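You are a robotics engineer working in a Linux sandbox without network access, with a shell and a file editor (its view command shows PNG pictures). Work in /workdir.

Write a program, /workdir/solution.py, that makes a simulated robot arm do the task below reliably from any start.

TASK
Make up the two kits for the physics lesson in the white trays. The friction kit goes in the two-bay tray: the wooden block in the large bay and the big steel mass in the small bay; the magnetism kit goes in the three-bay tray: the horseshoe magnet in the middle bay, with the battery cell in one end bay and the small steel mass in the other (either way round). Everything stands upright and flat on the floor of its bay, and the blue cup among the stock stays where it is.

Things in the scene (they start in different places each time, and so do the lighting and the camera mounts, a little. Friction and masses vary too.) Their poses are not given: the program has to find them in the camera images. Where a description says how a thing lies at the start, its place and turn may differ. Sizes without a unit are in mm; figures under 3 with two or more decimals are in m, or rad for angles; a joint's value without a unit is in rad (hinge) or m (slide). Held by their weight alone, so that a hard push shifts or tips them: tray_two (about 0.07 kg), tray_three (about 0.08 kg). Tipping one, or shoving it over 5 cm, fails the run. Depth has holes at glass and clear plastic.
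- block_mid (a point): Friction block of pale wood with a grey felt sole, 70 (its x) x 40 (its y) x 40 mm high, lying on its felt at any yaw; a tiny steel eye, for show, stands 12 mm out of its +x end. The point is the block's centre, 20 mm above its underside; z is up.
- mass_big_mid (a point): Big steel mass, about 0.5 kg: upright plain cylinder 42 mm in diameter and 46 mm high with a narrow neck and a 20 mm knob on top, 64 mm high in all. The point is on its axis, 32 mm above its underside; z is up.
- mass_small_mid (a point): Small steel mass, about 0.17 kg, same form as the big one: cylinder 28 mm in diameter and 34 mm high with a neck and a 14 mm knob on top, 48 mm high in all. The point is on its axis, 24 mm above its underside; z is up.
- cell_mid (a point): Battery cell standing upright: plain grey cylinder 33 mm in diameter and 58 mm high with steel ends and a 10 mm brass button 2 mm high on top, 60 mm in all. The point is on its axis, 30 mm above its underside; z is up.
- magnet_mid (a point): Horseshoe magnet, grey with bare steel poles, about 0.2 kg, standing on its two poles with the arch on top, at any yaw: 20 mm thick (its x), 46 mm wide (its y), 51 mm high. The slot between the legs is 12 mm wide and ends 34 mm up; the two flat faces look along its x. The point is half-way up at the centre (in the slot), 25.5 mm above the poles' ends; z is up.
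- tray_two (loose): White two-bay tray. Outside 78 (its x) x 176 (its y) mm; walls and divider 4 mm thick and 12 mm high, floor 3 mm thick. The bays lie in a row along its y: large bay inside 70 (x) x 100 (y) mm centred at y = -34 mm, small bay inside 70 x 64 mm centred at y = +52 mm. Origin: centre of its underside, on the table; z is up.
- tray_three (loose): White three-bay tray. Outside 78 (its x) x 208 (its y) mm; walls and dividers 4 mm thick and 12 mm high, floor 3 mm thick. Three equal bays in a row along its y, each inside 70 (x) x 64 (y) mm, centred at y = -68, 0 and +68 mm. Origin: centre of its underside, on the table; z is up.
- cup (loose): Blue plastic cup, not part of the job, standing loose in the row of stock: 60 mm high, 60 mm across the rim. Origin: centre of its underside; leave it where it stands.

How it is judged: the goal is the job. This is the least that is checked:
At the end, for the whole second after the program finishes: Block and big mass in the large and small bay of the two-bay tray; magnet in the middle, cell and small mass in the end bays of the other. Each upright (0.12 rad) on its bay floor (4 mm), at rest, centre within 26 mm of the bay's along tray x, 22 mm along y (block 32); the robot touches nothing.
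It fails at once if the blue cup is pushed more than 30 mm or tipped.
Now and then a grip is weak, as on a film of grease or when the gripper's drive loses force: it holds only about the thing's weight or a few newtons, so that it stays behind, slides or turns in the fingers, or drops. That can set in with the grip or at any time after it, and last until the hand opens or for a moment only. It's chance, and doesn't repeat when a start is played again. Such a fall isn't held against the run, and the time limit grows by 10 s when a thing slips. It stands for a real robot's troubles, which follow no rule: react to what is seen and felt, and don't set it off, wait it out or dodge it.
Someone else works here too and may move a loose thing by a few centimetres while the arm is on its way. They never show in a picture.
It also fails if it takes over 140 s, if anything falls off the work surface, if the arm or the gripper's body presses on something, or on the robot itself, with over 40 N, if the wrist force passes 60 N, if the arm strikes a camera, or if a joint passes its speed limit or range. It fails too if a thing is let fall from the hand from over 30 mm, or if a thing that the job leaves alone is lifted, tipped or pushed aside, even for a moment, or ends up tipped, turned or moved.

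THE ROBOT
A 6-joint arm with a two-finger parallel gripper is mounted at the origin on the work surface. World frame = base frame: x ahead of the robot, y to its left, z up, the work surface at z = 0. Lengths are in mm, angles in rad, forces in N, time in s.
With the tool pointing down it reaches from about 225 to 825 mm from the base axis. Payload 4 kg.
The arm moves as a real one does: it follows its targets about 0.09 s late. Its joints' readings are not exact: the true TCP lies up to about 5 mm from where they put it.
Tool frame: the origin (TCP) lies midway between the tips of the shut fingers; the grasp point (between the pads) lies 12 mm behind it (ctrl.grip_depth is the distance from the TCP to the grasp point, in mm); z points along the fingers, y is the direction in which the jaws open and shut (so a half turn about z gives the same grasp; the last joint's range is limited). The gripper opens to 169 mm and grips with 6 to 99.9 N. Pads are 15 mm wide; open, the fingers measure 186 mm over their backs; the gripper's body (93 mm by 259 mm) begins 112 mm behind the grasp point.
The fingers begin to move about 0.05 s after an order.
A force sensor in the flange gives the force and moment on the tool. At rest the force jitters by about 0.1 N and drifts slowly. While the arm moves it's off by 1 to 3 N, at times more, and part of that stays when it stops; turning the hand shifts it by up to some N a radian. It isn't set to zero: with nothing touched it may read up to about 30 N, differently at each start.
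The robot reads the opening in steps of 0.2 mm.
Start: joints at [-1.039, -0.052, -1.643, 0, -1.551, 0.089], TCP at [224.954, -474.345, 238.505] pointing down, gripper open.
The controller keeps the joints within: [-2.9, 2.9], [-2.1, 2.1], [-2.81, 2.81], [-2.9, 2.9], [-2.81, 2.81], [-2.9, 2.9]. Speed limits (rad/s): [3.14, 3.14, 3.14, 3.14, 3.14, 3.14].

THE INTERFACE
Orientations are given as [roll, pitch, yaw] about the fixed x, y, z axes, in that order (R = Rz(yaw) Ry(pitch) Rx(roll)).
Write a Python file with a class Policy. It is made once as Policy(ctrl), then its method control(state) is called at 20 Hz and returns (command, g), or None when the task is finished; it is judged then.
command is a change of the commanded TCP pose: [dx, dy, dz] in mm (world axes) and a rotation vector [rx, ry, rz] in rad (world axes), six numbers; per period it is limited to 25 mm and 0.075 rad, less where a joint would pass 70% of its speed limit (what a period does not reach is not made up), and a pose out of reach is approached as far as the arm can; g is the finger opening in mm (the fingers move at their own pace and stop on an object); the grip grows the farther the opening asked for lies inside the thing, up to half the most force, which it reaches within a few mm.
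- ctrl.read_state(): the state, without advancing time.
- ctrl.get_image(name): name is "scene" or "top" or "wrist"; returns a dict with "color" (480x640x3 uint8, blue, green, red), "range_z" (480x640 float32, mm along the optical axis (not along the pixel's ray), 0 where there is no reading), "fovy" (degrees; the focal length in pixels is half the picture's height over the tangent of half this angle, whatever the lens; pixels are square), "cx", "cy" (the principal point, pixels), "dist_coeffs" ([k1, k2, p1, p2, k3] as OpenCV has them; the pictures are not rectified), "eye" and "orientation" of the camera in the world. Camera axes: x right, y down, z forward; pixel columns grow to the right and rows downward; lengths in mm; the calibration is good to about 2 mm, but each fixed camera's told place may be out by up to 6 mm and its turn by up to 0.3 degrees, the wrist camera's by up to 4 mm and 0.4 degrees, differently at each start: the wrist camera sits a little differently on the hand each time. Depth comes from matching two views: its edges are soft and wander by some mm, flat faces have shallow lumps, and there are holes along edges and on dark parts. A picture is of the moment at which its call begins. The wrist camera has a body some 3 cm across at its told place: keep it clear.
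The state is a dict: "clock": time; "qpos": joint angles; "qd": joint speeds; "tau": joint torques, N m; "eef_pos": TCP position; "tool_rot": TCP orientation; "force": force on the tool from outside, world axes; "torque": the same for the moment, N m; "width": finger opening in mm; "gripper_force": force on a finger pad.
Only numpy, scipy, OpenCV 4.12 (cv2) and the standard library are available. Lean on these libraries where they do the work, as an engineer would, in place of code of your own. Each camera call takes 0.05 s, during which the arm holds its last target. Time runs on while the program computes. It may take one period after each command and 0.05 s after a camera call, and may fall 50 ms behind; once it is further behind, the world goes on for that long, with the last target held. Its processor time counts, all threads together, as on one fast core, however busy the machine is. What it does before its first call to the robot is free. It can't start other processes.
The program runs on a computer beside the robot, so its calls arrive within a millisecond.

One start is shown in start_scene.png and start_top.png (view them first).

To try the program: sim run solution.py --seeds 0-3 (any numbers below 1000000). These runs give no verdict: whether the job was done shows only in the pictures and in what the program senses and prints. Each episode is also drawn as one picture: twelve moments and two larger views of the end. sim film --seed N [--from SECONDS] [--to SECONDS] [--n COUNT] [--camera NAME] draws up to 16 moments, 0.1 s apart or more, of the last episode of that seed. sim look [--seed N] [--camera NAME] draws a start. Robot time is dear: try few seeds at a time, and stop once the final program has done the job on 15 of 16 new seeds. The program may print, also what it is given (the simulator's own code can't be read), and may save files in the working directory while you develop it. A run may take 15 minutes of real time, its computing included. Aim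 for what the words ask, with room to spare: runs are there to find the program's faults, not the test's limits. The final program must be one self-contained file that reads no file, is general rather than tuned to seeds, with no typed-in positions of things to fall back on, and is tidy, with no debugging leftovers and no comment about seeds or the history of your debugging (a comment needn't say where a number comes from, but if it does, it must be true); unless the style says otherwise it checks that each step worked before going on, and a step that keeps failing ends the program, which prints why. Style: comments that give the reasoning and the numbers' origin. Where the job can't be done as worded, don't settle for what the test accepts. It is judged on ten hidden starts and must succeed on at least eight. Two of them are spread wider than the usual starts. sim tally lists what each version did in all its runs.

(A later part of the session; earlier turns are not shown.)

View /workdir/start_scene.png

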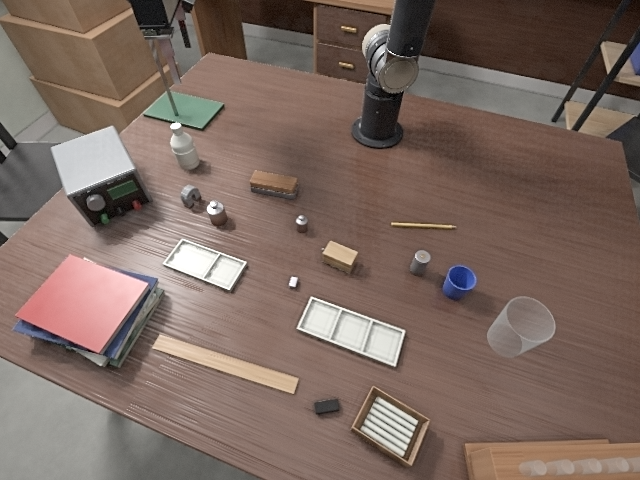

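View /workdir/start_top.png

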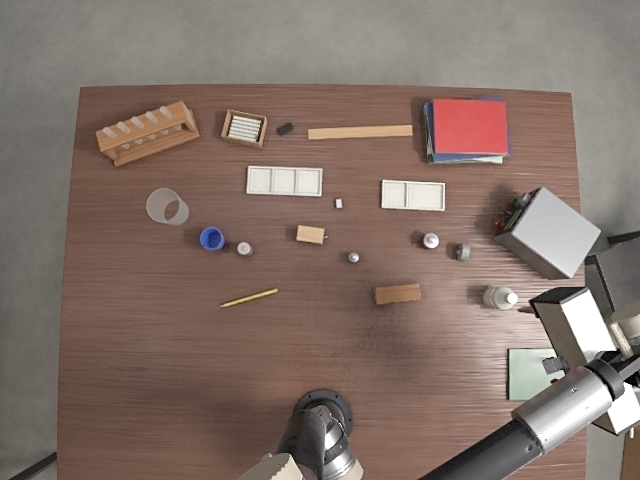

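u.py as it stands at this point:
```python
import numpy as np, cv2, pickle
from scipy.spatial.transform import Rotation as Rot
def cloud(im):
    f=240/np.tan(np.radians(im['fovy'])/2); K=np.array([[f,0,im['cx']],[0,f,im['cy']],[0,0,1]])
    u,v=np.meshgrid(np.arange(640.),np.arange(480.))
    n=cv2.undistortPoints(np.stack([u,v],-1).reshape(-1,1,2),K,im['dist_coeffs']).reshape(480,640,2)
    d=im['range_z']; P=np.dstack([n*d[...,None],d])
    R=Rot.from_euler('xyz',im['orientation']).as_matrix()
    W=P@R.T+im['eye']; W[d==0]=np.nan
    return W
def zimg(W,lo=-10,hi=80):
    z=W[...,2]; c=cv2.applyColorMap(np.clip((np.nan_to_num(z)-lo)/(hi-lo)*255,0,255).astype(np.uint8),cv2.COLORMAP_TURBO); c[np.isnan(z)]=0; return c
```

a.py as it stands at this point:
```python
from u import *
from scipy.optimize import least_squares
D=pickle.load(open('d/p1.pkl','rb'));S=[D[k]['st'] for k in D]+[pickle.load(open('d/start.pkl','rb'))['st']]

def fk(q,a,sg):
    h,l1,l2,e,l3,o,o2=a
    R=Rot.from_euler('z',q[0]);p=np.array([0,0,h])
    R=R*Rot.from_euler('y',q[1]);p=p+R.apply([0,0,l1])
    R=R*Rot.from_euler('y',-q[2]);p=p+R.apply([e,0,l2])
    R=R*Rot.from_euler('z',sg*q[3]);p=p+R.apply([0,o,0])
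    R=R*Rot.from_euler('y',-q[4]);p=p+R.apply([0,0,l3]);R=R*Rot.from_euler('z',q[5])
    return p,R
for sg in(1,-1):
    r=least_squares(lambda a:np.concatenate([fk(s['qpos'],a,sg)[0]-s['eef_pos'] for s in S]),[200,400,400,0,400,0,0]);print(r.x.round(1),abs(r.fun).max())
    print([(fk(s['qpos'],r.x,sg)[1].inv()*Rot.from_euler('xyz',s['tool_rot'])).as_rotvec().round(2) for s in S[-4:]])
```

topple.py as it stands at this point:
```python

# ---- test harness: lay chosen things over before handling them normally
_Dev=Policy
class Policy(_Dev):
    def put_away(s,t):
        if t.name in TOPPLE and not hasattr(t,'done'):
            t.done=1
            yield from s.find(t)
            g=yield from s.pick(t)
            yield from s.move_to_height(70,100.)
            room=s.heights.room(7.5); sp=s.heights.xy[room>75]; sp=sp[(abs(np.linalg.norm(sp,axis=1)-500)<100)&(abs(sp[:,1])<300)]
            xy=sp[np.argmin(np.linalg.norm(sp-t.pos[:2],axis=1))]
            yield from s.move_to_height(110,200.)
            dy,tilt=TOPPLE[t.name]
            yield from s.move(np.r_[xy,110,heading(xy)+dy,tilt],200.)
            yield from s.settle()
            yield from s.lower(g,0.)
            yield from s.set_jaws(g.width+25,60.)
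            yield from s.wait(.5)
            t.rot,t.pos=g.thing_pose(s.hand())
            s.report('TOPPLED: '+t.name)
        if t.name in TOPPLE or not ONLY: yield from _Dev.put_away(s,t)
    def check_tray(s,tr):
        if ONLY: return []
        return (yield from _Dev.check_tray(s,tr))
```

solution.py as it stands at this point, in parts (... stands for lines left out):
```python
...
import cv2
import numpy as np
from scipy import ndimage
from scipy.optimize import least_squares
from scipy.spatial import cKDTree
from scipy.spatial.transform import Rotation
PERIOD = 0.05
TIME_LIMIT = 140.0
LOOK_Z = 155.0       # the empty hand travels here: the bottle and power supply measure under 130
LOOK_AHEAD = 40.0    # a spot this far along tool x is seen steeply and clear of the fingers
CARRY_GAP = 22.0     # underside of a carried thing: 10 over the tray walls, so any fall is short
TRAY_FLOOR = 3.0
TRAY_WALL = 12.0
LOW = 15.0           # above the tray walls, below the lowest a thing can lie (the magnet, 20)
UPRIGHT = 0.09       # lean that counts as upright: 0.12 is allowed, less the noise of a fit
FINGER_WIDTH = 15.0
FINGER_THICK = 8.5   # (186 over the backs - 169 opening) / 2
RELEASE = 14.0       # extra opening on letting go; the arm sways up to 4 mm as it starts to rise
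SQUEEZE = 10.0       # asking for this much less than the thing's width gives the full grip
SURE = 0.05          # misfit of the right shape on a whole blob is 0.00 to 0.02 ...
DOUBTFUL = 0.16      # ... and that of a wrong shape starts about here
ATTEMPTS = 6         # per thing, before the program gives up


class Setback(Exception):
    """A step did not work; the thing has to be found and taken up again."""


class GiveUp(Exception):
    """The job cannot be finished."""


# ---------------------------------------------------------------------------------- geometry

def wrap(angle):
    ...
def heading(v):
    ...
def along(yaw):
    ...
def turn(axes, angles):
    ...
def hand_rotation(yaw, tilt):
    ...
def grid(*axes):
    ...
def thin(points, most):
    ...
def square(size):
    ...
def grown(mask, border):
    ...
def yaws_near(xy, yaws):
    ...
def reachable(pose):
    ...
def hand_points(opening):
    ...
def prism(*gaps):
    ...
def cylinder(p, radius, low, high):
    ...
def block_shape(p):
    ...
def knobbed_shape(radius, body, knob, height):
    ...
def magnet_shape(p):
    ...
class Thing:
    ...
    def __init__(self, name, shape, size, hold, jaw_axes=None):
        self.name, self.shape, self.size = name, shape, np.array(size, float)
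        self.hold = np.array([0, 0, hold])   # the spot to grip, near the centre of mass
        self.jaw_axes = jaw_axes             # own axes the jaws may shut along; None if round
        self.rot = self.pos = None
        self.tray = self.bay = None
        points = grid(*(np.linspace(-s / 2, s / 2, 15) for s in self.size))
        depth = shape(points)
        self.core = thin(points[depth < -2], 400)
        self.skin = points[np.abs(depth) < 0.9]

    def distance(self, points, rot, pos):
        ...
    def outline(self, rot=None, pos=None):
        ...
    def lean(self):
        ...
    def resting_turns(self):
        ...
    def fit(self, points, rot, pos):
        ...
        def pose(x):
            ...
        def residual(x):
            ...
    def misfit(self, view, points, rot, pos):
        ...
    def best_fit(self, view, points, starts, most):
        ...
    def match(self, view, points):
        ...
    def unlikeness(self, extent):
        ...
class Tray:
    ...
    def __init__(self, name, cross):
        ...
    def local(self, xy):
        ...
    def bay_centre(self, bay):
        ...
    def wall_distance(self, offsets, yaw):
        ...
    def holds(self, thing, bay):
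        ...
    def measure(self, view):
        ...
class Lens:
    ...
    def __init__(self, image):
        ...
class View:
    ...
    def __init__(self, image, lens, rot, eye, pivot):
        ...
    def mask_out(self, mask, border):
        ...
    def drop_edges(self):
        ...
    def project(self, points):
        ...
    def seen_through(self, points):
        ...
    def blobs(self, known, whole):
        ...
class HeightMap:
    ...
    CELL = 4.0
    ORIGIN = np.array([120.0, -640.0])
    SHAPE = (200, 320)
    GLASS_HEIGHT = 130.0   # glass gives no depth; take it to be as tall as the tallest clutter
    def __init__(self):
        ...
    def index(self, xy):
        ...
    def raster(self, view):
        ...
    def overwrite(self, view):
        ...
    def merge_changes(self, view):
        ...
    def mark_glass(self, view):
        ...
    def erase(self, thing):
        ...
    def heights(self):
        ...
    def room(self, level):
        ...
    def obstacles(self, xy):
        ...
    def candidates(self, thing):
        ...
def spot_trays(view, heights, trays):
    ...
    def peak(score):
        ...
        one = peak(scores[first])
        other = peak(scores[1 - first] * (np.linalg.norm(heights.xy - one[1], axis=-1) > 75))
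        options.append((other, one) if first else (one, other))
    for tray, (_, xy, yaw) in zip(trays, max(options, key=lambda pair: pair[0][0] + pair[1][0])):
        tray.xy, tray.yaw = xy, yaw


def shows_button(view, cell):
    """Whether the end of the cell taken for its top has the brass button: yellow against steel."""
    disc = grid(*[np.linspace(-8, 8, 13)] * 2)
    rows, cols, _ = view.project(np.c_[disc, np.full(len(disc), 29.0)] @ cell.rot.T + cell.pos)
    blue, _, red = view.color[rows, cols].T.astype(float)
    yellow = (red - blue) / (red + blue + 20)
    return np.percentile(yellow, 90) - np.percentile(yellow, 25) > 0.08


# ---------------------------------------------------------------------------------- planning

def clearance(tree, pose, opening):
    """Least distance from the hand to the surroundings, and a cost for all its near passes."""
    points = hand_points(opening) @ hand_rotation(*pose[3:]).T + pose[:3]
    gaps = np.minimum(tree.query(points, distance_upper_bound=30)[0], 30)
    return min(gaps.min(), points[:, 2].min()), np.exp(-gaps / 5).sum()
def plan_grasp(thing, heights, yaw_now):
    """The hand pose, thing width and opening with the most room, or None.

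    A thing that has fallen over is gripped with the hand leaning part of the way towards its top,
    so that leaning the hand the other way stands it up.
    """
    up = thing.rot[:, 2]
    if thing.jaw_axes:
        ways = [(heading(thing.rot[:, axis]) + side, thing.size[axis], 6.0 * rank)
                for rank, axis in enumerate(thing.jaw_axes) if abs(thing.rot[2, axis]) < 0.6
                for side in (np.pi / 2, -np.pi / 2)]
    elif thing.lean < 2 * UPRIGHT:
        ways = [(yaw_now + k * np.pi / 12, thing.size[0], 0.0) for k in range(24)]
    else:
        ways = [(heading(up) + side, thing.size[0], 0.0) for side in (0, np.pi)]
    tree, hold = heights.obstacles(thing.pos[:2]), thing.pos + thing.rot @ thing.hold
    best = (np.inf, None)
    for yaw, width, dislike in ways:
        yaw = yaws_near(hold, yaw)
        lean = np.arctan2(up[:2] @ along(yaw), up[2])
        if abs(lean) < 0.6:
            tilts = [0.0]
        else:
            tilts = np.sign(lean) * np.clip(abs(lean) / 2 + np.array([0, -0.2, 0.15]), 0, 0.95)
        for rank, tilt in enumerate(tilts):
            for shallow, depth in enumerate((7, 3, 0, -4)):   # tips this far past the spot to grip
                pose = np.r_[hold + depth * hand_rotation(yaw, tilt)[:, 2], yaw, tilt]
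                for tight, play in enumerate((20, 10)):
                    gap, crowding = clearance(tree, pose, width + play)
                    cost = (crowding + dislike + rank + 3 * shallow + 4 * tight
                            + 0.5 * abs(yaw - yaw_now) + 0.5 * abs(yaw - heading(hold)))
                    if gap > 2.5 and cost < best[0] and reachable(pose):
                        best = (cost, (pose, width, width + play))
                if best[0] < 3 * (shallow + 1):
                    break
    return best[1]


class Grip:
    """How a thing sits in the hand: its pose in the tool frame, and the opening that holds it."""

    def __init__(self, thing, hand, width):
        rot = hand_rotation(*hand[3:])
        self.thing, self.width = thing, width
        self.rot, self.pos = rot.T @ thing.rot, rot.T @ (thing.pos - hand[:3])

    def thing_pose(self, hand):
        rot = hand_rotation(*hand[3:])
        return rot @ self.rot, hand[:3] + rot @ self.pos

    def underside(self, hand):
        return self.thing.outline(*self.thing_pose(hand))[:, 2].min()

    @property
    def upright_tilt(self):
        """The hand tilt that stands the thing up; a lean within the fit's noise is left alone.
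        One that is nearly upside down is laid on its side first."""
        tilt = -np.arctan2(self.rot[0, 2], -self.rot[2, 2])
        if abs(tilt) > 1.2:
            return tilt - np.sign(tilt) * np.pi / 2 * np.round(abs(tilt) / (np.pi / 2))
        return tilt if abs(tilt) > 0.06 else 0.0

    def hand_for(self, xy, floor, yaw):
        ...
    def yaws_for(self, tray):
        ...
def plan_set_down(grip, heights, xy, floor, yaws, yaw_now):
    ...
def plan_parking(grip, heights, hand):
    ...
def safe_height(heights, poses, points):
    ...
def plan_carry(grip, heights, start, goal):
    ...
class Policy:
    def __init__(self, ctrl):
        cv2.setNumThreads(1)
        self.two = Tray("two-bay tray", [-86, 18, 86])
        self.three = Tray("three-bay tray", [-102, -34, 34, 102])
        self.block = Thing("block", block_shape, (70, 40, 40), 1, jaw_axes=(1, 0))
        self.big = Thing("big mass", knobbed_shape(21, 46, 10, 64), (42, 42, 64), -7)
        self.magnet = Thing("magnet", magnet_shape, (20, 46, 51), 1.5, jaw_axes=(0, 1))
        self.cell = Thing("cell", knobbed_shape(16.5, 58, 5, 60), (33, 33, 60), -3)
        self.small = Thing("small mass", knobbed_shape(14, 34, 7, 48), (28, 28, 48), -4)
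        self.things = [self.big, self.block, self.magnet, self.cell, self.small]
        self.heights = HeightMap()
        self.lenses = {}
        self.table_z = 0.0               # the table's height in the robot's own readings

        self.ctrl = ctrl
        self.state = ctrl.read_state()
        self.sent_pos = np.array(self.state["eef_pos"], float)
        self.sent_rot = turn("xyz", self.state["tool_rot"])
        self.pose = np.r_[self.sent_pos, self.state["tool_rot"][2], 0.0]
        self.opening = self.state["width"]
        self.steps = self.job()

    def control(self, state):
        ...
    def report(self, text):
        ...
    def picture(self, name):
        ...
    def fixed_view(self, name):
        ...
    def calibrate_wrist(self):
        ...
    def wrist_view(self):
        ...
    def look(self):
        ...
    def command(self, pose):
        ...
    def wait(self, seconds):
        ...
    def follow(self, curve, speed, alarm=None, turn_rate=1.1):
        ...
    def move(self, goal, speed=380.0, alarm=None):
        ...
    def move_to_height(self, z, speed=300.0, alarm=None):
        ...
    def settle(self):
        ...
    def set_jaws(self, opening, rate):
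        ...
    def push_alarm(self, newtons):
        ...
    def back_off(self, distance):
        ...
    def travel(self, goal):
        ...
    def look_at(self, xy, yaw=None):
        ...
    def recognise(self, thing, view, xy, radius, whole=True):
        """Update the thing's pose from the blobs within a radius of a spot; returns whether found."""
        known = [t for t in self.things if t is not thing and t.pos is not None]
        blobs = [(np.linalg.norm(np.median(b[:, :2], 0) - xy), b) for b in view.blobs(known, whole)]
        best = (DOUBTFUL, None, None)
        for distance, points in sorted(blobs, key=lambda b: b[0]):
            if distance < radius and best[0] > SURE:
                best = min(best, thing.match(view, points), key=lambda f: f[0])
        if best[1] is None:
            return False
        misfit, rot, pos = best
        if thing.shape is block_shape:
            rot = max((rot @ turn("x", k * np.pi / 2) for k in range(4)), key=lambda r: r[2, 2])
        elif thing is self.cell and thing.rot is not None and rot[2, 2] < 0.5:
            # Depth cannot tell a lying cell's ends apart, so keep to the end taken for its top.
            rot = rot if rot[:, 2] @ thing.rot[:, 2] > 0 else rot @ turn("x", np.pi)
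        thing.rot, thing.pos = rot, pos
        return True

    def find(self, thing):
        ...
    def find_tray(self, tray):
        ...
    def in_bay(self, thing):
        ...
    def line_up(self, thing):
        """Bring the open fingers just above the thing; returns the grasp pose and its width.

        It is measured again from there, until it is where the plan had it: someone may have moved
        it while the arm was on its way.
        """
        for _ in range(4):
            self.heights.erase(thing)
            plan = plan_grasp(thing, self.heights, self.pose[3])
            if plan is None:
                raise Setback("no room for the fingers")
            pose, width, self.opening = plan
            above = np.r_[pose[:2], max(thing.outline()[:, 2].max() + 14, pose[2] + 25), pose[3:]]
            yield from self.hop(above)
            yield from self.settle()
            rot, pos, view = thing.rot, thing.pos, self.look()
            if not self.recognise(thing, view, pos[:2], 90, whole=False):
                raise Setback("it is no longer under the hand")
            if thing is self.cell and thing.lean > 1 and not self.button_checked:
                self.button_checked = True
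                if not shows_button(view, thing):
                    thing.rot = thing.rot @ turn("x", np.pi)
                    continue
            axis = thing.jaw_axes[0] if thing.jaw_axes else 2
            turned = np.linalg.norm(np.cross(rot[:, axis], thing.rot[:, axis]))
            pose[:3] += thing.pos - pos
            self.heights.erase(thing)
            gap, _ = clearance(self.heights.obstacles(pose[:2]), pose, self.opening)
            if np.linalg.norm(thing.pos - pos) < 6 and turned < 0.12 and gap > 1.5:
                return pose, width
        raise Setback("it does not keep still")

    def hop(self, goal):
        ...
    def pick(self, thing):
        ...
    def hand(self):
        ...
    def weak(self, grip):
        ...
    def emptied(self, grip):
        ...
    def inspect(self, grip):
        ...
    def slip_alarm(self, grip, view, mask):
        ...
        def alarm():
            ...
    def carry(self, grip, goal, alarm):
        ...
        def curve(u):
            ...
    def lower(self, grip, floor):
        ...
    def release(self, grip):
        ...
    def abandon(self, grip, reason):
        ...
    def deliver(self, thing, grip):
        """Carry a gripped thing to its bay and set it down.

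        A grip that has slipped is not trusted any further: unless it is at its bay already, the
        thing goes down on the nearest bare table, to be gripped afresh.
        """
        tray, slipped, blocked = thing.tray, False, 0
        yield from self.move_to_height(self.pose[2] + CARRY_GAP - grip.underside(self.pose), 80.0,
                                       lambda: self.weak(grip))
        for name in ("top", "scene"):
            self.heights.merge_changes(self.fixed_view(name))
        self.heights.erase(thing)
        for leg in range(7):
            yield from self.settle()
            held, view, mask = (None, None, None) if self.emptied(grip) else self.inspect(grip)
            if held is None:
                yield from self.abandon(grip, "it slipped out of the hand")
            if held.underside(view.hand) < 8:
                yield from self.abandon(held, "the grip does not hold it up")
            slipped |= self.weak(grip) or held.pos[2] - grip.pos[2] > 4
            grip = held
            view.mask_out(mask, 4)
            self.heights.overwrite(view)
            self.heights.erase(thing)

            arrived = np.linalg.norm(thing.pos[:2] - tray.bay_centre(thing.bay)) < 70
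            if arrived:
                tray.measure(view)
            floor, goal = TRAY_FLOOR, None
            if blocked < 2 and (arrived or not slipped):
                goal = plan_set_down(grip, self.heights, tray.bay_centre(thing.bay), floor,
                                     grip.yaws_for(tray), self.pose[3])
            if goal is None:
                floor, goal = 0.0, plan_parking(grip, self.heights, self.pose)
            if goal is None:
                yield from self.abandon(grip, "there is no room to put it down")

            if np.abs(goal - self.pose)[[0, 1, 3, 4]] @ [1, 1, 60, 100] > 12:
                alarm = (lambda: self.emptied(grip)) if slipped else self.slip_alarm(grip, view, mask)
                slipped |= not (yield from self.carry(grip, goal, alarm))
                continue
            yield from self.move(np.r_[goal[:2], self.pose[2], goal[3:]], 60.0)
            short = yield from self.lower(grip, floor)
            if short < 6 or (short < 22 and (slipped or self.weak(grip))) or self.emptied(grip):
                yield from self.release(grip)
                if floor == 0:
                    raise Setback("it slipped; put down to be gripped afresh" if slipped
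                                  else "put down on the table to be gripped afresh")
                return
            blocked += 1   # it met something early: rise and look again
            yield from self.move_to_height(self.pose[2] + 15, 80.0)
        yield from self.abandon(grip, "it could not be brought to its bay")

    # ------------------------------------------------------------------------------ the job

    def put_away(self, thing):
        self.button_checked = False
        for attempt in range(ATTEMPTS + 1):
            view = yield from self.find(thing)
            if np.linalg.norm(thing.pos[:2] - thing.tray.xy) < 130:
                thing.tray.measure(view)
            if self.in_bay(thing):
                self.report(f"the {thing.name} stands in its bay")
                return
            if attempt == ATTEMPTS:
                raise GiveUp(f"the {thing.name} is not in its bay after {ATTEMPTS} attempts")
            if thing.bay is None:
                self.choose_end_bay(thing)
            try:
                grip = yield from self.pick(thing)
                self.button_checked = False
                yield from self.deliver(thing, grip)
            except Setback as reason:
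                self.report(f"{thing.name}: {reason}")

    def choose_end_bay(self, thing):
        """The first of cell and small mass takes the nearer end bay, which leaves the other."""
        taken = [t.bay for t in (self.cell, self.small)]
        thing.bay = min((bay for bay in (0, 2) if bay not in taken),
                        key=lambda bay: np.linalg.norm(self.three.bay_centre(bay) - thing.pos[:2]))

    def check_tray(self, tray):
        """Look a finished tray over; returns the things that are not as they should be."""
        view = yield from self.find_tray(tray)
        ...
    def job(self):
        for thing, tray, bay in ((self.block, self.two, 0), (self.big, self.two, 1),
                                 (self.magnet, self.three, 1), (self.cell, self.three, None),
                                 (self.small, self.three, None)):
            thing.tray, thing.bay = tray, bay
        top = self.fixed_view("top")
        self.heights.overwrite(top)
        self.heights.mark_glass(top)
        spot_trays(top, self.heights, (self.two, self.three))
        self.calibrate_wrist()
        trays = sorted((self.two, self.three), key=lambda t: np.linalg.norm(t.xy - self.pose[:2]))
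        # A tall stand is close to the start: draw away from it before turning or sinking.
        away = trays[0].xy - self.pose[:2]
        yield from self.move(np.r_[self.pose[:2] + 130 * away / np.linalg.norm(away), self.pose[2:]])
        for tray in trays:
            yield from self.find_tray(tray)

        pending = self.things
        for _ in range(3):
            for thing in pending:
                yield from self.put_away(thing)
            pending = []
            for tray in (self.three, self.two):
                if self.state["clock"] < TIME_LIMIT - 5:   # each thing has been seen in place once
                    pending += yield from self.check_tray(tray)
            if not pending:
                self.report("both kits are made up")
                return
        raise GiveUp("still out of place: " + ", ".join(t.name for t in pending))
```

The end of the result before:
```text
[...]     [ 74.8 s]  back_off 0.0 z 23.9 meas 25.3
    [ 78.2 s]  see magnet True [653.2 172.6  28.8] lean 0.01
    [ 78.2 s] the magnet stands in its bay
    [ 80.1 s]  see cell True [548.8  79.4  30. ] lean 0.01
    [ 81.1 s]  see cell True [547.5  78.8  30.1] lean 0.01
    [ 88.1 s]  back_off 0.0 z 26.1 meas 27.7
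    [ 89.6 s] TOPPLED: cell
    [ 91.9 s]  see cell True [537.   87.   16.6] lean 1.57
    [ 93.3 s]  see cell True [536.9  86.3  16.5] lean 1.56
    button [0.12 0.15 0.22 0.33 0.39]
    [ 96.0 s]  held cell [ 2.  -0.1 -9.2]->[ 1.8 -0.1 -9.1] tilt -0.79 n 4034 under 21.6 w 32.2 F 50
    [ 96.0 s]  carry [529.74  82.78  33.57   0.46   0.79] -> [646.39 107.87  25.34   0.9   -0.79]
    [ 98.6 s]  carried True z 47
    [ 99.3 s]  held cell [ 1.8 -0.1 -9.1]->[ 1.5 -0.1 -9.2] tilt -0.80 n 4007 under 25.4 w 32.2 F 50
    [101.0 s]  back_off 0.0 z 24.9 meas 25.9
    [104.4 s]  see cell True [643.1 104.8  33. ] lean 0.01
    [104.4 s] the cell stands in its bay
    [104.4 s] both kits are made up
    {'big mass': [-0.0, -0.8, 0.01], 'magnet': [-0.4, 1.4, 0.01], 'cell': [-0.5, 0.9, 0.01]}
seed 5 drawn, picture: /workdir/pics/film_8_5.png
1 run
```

```bash
cd /workdir; ls d | grep 2.37; sim film --seed 5 --from 89 --to 104 --n 12 --camera wrist
```

View /workdir/pics/film_8_5.png

```text
pic_2.37_018.4.pkl
pic_2.37_019.8.pkl
pic_2.37_021.6.pkl
pic_2.37_022.2.pkl
pic_2.37_023.0.pkl
pic_2.37_024.6.pkl
pic_2.37_026.0.pkl
pic_2.37_026.1.pkl
pic_2.37_027.5.pkl
pic_2.37_027.6.pkl
pic_2.37_029.0.pkl
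pic_2.37_030.3.pkl
pic_2.37_030.6.pkl
pic_2.37_032.0.pkl
pic_2.37_033.6.pkl
pic_2.37_033.7.pkl
pic_2.37_035.0.pkl
pic_2.37_036.6.pkl
pic_2.37_052.3.pkl
pic_2.37_053.8.pkl
pic_2.37_054.5.pkl
pic_2.37_057.6.pkl
pic_2.37_092.0.pkl
pic_2.37_093.4.pkl
pic_2.37_096.0.pkl
tr_2.37.npy
picture: /workdir/pics/part_0_5.png
```

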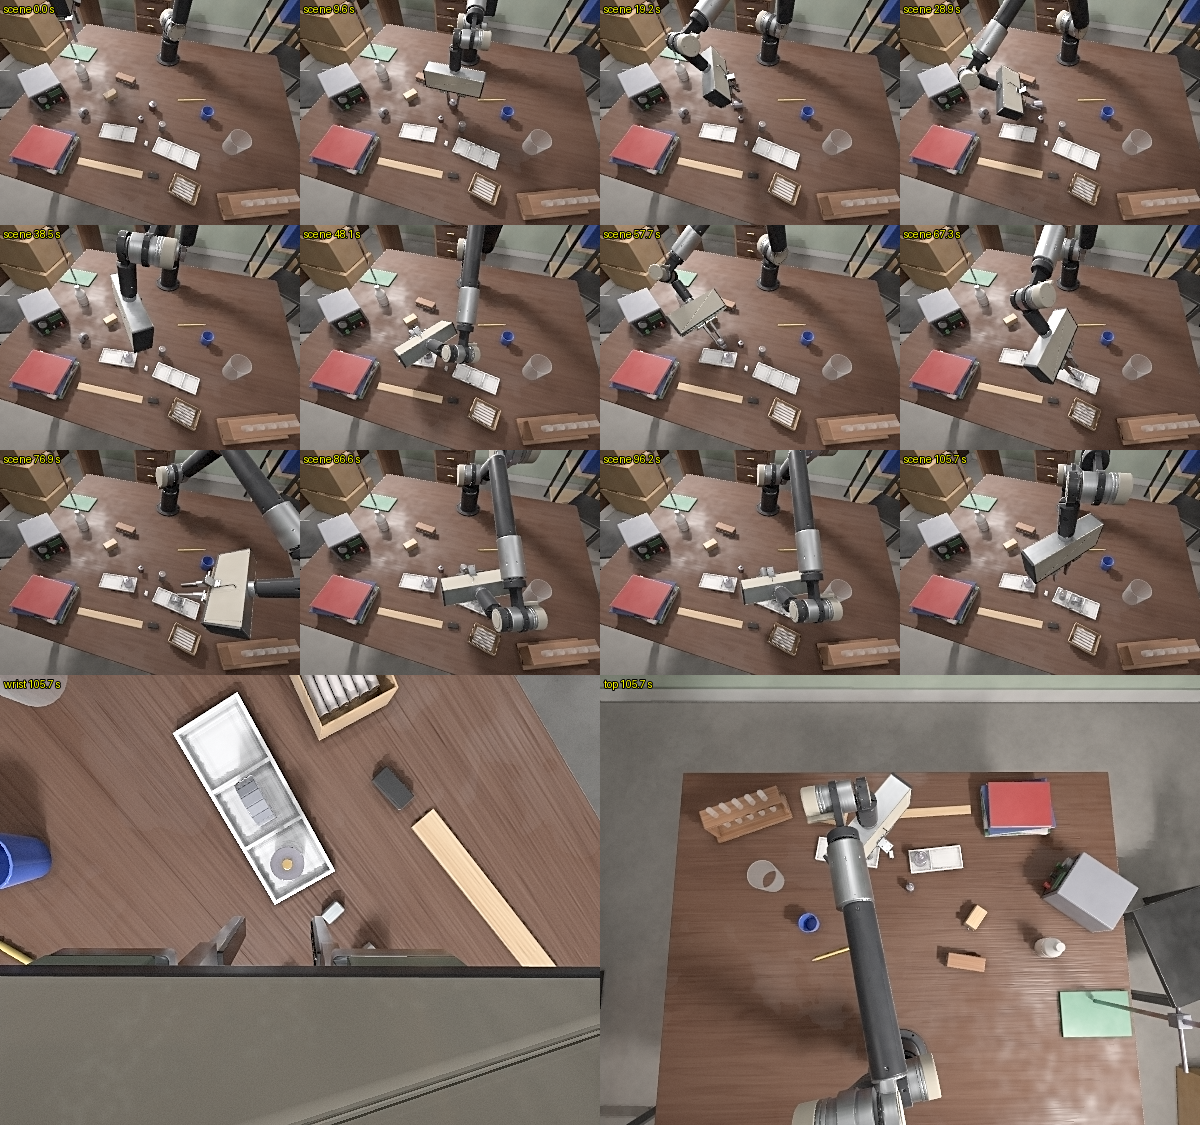

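```bash
cd /workdir; cat > a.py <<'E'
from u import *
rows=[]
for f in ('092.0','093.4','096.0'):
    p=pickle.load(open(f'd/pic_2.37_{f}.pkl','rb'));im=p[2]
    r=(140,240) if f=='092.0' else (215,315)
    rows.append(cv2.resize(np.vstack([im['color'][r[0]:r[1],240:350],zimg(cloud(im),-5,60)[r[0]:r[1],240:350]]),None,fx=4,fy=4,interpolation=0))
cv2.imwrite('m.png',np.hstack(rows))
E
python3 a.py
```

View /workdir/m.png

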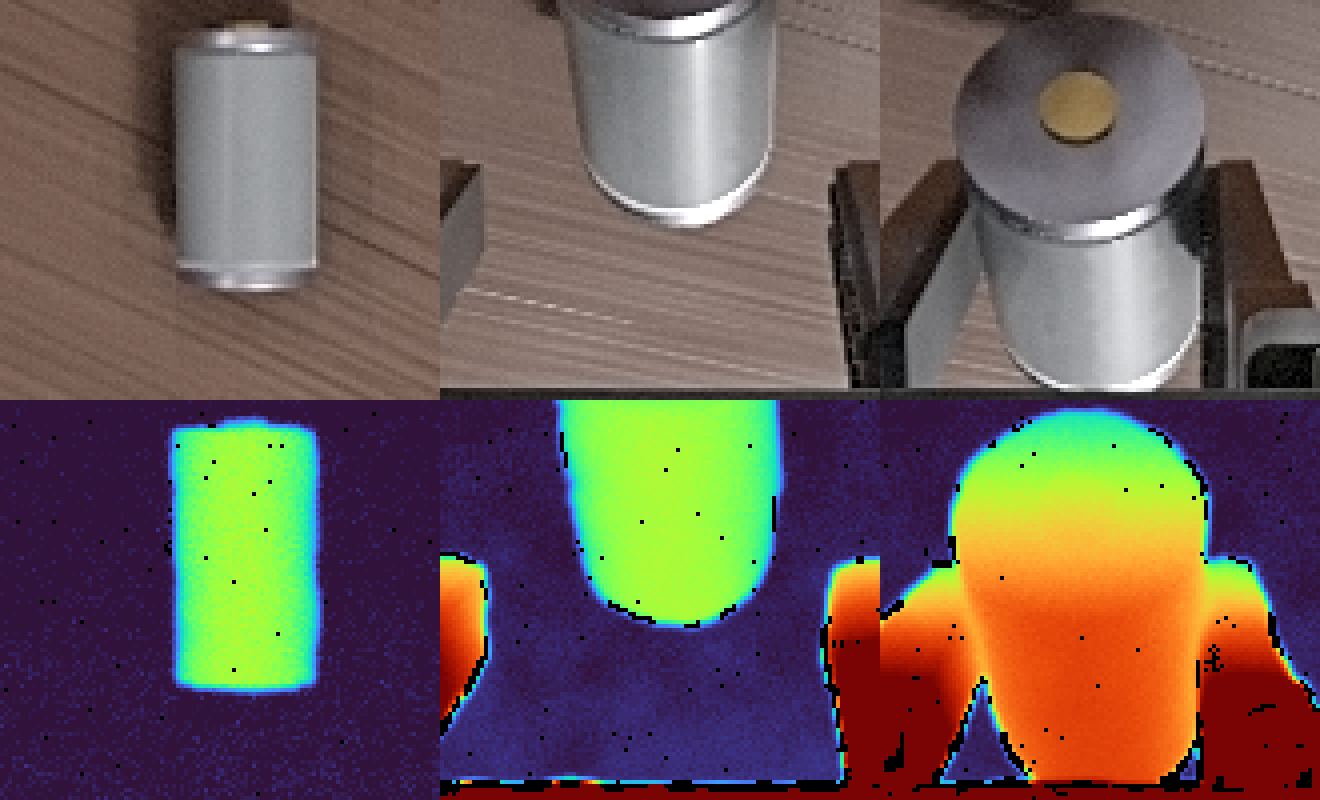

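```bash
cd /workdir; python3 - <<'E'
s=open('solution.py').read()
def rep(a,b):
    global s
    assert s.count(a)==1,(s.count(a),a); s=s.replace(a,b)
def between(a,b,new):
    global s
    i=s.index(a); j=s.index(b,i); s=s[:i]+new+s[j:]
between("def shows_button","# ---------------------------------------------------------------------------------- planning",'''def button_contrast(view, cell):
    """How much yellower the middle of the end taken for the cell's top is than the ring round it.

    The comparison is needed because the steel end of a lying cell mirrors the brown table.
    """
    disc = grid(*[np.linspace(-12, 12, 25)] * 2)
    radius = np.linalg.norm(disc, axis=1)
    rows, cols, _ = view.project(np.c_[disc, np.full(len(disc), 29.0)] @ cell.rot.T + cell.pos)
    blue, green, red = view.color[rows, cols].T.astype(float)
    yellow = (red + green - 2 * blue) / (red + green + 2 * blue + 20)
    return np.percentile(yellow[radius < 5], 65) - np.median(yellow[(radius > 8) & (radius < 12)])


''')
between("            if thing is self.cell and thing.lean > 1","            axis = thing.jaw_axes[0]",'''            if thing is self.cell and thing.lean > UPRIGHT and not self.cell_top_known:
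                self.cell_top_known = True
                if button_contrast(view, thing) < 0.07:
                    thing.rot = thing.rot @ turn("x", np.pi)
                    continue
''')
between("        elif thing is self.cell and thing.rot is not None","        thing.rot, thing.pos = rot, pos",'''        elif thing is self.cell and thing.rot is not None and rot[:, 2] @ thing.rot[:, 2] < -0.5:
            rot = rot @ turn("x", np.pi)   # depth cannot tell its ends apart: keep to the same top
''')
rep("        misfit, rot, pos = best\n","        _, rot, pos = best\n")
rep("        self.lenses = {}\n","        self.lenses = {}\n        self.cell_top_known = False      # whether a fallen cell's button has been looked for\n")
rep("thing.size[axis], 6.0 * rank)","thing.size[axis], 10.0 * rank)")
rep('''        ways = [(heading(up) + side, thing.size[0], 0.0) for side in (0, np.pi)]''',
'''        # With the camera on the side of its top, the end face shows best and the body is slimmest.
        ways = [(heading(up), thing.size[0], 0.0), (heading(up) + np.pi, thing.size[0], 2.0)]''')
rep('''        tilt = -np.arctan2(self.rot[0, 2], -self.rot[2, 2])
        if abs(tilt) > 1.2:
''','''        tilt = -np.arctan2(self.rot[0, 2], -self.rot[2, 2])
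        if not self.can_stand:
''')
rep('''    @property
    def upright_tilt''','''    @property
    def can_stand(self):
        """Whether a hand tilt of up to 1.1 rad stands it up; beyond that the body nears the table."""
        return -self.rot[2, 2] > np.cos(1.1)

    @property
    def upright_tilt''')
rep("One that is nearly upside down is laid on its side first.","One that cannot be stood up in one go is laid on its side first.")
rep("if blocked < 2 and (arrived or not slipped):","if grip.can_stand and blocked < 2 and (arrived or not slipped):")
rep('''class GiveUp(Exception):''','''class HemmedIn(Setback):
    """There is no room for the fingers; there may be once other things have gone."""


class GiveUp(Exception):''')
rep('raise Setback("no room for the fingers")','raise HemmedIn("no room for the fingers")')
rep("        self.tray = self.bay = None\n","        self.tray = self.bay = None\n        self.attempts = 0\n")
between("    def put_away(self","    def choose_end_bay",'''    def put_away(self, thing):
        """Work on a thing until it is seen in its bay; returns False if it has to wait."""
        while True:
            view = yield from self.find(thing)
            if np.linalg.norm(thing.pos[:2] - thing.tray.xy) < 130:
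                thing.tray.measure(view)
            if self.in_bay(thing):
                self.report(f"the {thing.name} stands in its bay")
                return True
            if thing.attempts == ATTEMPTS:
                raise GiveUp(f"the {thing.name} is not in its bay after {ATTEMPTS} attempts")
            thing.attempts += 1
            if thing.bay is None:
                self.choose_end_bay(thing)
            try:
                grip = yield from self.pick(thing)
                self.cell_top_known = False   # it may fall again
                yield from self.deliver(thing, grip)
            except Setback as reason:
                self.report(f"{thing.name}: {reason}")
                if isinstance(reason, HemmedIn):
                    return False

''')
i=s.index("        pending = self.things\n")
s=s[:i]+'''        pending = list(self.things)
        for _ in range(3):
            while pending:
                thing = pending.pop(0)
                if not (yield from self.put_away(thing)):
                    pending.append(thing)
            # Each has been seen in its bay; look again, time allowing, in case one was disturbed since.
            for tray in (self.three, self.two):
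                if self.state["clock"] < TIME_LIMIT - 5:
                    pending += yield from self.check_tray(tray)
            if not pending:
                self.report("both kits are made up")
                return
        raise GiveUp("still out of place: " + ", ".join(t.name for t in pending))
'''
open('solution.py','w').write(s)
s=open('devtail.py').read()
s=s[:s.index("_sb=shows")]+'''_sb=button_contrast
def button_contrast(view, cell):
    r=_sb(view,cell); print('button',round(r,3)); return r
'''
open('devtail.py','w').write(s)
s=open('topple.py').read()
s=s.replace("if t.name in TOPPLE or not ONLY: yield from _Dev.put_away(s,t)","if t.name in TOPPLE or not ONLY: return (yield from _Dev.put_away(s,t))\n        return True")
s=s.replace("            s.report('TOPPLED","            if t is s.cell: t.rot=t.rot@turn('x',np.pi)\n            s.report('TOPPLED")
s=s.replace("            yield from s.find(t)\n","            yield from s.find(t)\n            if t is s.magnet: t.jaw_axes=(1,)\n").replace("            yield from s.move_to_height(70","            if t is s.magnet: t.jaw_axes=(0,1)\n            yield from s.move_to_height(70")
open('topple.py','w').write(s)
E
rm d/pic_*; cat > probe.py <<'E'
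import pickle
class Policy:
    def __init__(s,c):
        D={'st':c.read_state()}
        for n in ('top','wrist'): D[n]=c.get_image(n)
        pickle.dump(D,open('d/s_%.3f.pkl'%abs(D['st']['force'][0]),'wb')); print('%.3f'%abs(D['st']['force'][0]))
    def control(s,st): return None
E
sim run probe.py --seeds 100-129 | grep -v -e peaks -e printed | tr '\n' ' '
cat > off2.py <<'E'
import glob,pickle,numpy as np,cv2,solution as S
ims=[]
for f in sorted(glob.glob('d/s_*.pkl')):
    D=pickle.load(open(f,'rb'))
    class C:
        def read_state(s): return D['st']
        def get_image(s,n): return D[n]
    P=S.Policy(C());top=P.fixed_view('top');P.heights.overwrite(top);P.heights.mark_glass(top);S.spot_trays(top,P.heights,(P.two,P.three));P.calibrate_wrist()
    tool=S.turn('xyz',D['st']['tool_rot']);print(f,(P.mount_pos-tool.T@(D['wrist']['eye']-D['st']['eef_pos'])).round(1),P.mount_pos.round(),P.two.xy,P.three.xy,P.heights.glass.sum())
    im=top.color.copy()
    def px(xy,z): r,c,_=top.project(np.c_[np.atleast_2d(xy),np.full(len(np.atleast_2d(xy)),z)]);return np.c_[c,r]
    for t,col in((P.two,(0,0,255)),(P.three,(255,0,0))):
        q=np.array([[-1,-1],[1,-1],[1,1],[-1,1]])*[39,t.half]@S.turn('z',t.yaw)[:2,:2].T+t.xy
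        cv2.polylines(im,[px(q,10).astype(np.int32)],True,col,1)
    for t,l in zip(P.things,'BWMCs'):
        c=P.heights.candidates(t)[0];cv2.putText(im,l,tuple(int(v) for v in px(c,40)[0]+[8,-6]),0,.45,(0,255,0),1)
    ims.append(im[120:330,120:520])
for k in range(0,len(ims),16):
    I=ims[k:k+16];I+=[I[0]*0]*(16-len(I))
    cv2.imwrite(f'm{k//16}.png',np.vstack([np.hstack(I[i:i+4]) for i in range(0,16,4)]))
E
python3 off2.py
```

View /workdir/m0.png

View /workdir/m1.png

```text
seed 100: ran (1.4 s)     13.289 seed 101: ran (1.4 s)     11.890 seed 102: ran (1.4 s)     11.354 seed 103: ran (1.4 s)     2.706 seed 104: ran (1.4 s)     2.188 seed 105: ran (1.4 s)     4.697 seed 106: ran (1.4 s)     1.109 seed 107: ran (1.4 s)     1.252 seed 108: ran (1.4 s)     10.810 seed 109: ran (1.4 s)     5.889 seed 110: ran (1.4 s)     8.145 seed 111: ran (1.4 s)     6.759 seed 112: ran (1.4 s)     13.748 seed 113: ran (1.4 s)     6.256 seed 114: ran (1.4 s)     1.871 seed 115: ran (1.4 s)     2.087 seed 116: ran (1.4 s)     1.891 seed 117: ran (1.4 s)     6.862 seed 118: ran (1.4 s)     2.817 seed 119: ran (1.4 s)     5.149 seed 120: ran (1.4 s)     3.755 seed 121: ran (1.4 s)     6.215 seed 122: ran (1.4 s)     1.626 seed 123: ran (1.4 s)     19.983 seed 124: ran (1.4 s)     7.378 seed 125: ran (1.4 s)     9.769 seed 126: ran (1.4 s)     7.993 seed 127: ran (1.4 s)     5.299 seed 128: ran (1.4 s)     3.633 seed 129: ran (1.4 s)     0.068 30 run d/s_0.068.pkl [1.3 0.7 0. ] [  70.   18. -223.] [572. 168.] [ 548. -260.] 674
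d/s_1.109.pkl [-0.5 -1.4  0. ] [  68.   16. -223.] [592. 200.] [636. -28.] 681
d/s_1.252.pkl [-0.4 -2.1  0. ] [  69.   15. -223.] [632. 212.] [648. -68.] 666
d/s_1.626.pkl [ 0.6 -1.7  0. ] [  70.   16. -223.] [ 596. -256.] [612. 192.] 672
d/s_1.871.pkl [ 1.  -1.2  0. ] [  70.   16. -223.] [604. 252.] [612. -60.] 661
d/s_1.891.pkl [-4.1  0.8  0. ] [  65.   18. -223.] [ 672. -172.] [612. 180.] 657
d/s_10.810.pkl [ 2.1 -0.7  0. ] [  71.   17. -223.] [ 704. -112.] [568.  48.] 700
d/s_11.354.pkl [-1.9 -1.   0. ] [  67.   16. -223.] [ 524. -256.] [652. 116.] 668
d/s_11.890.pkl [ 1.7 -1.6  0. ] [  71.   16. -223.] [536. -76.] [628. 160.] 675
d/s_13.289.pkl [ 2.1 -0.9  0. ] [  71.   17. -223.] [520. 128.] [ 580. -184.] 673
d/s_13.748.pkl [-0.8 -3.6  0. ] [  68.   14. -223.] [636. 208.] [604. -96.] 678
d/s_19.983.pkl [ 0.4 -0.8  0. ] [  69.   17. -223.] [664. 184.] [592. -60.] 673
d/s_2.087.pkl [-2.5 -1.   0. ] [  66.   16. -223.] [540. 204.] [600. -60.] 695
d/s_2.188.pkl [ 1.7 -0.2  0. ] [  71.   17. -223.] [ 688. -124.] [620. 216.] 654
d/s_2.706.pkl [ 1.5 -3.   0. ] [  70.   14. -223.] [540. 148.] [668. -56.] 691
d/s_2.817.pkl [-0.7  0.1  0. ] [  68.   18. -223.] [676. 172.] [ 636. -172.] 668
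d/s_3.633.pkl [-3.1 -3.   0. ] [  66.   14. -223.] [664. 240.] [668. -84.] 658
d/s_3.755.pkl [-1.1  0.9  0. ] [  68.   18. -223.] [680.  76.] [ 652. -236.] 656
d/s_4.697.pkl [-0.8 -4.5  0. ] [  68.   13. -223.] [592. 232.] [656. -60.] 678
d/s_5.149.pkl [ 4.1 -2.2  0. ] [  73.   15. -223.] [ 628. -140.] [632. 100.] 674
d/s_5.299.pkl [0.6 0.2 0. ] [  70.   18. -223.] [ 548. -204.] [608.  92.] 661
d/s_5.889.pkl [-1.5 -5.1  0. ] [  67.   12. -223.] [ 688. -128.] [588. 232.] 658
d/s_6.215.pkl [-2.6 -3.6  0. ] [  66.   14. -223.] [576. 264.] [ 596. -132.] 680
d/s_6.256.pkl [-3.7 -1.7  0. ] [  65.   16. -223.] [ 688. -124.] [616. 216.] 675
d/s_6.759.pkl [ 0.8 -2.   0. ] [  70.   15. -223.] [656. -88.] [668. 188.] 648
d/s_6.862.pkl [-2.2 -1.4  0. ] [  67.   16. -223.] [624. 228.] [ 540. -240.] 703
d/s_7.378.pkl [ 1.8 -1.4  0. ] [  71.   16. -223.] [656. -88.] [600. 132.] 680
d/s_7.993.pkl [0.3 0.1 0. ] [  69.   17. -223.] [564. 192.] [608. -56.] 669
d/s_8.145.pkl [ 1.9 -1.3  0. ] [  71.   16. -223.] [656. 104.] [ 540. -228.] 670
d/s_9.769.pkl [-0.6 -2.6  0. ] [  68.   15. -223.] [652. 212.] [ 512. -220.] 669
```

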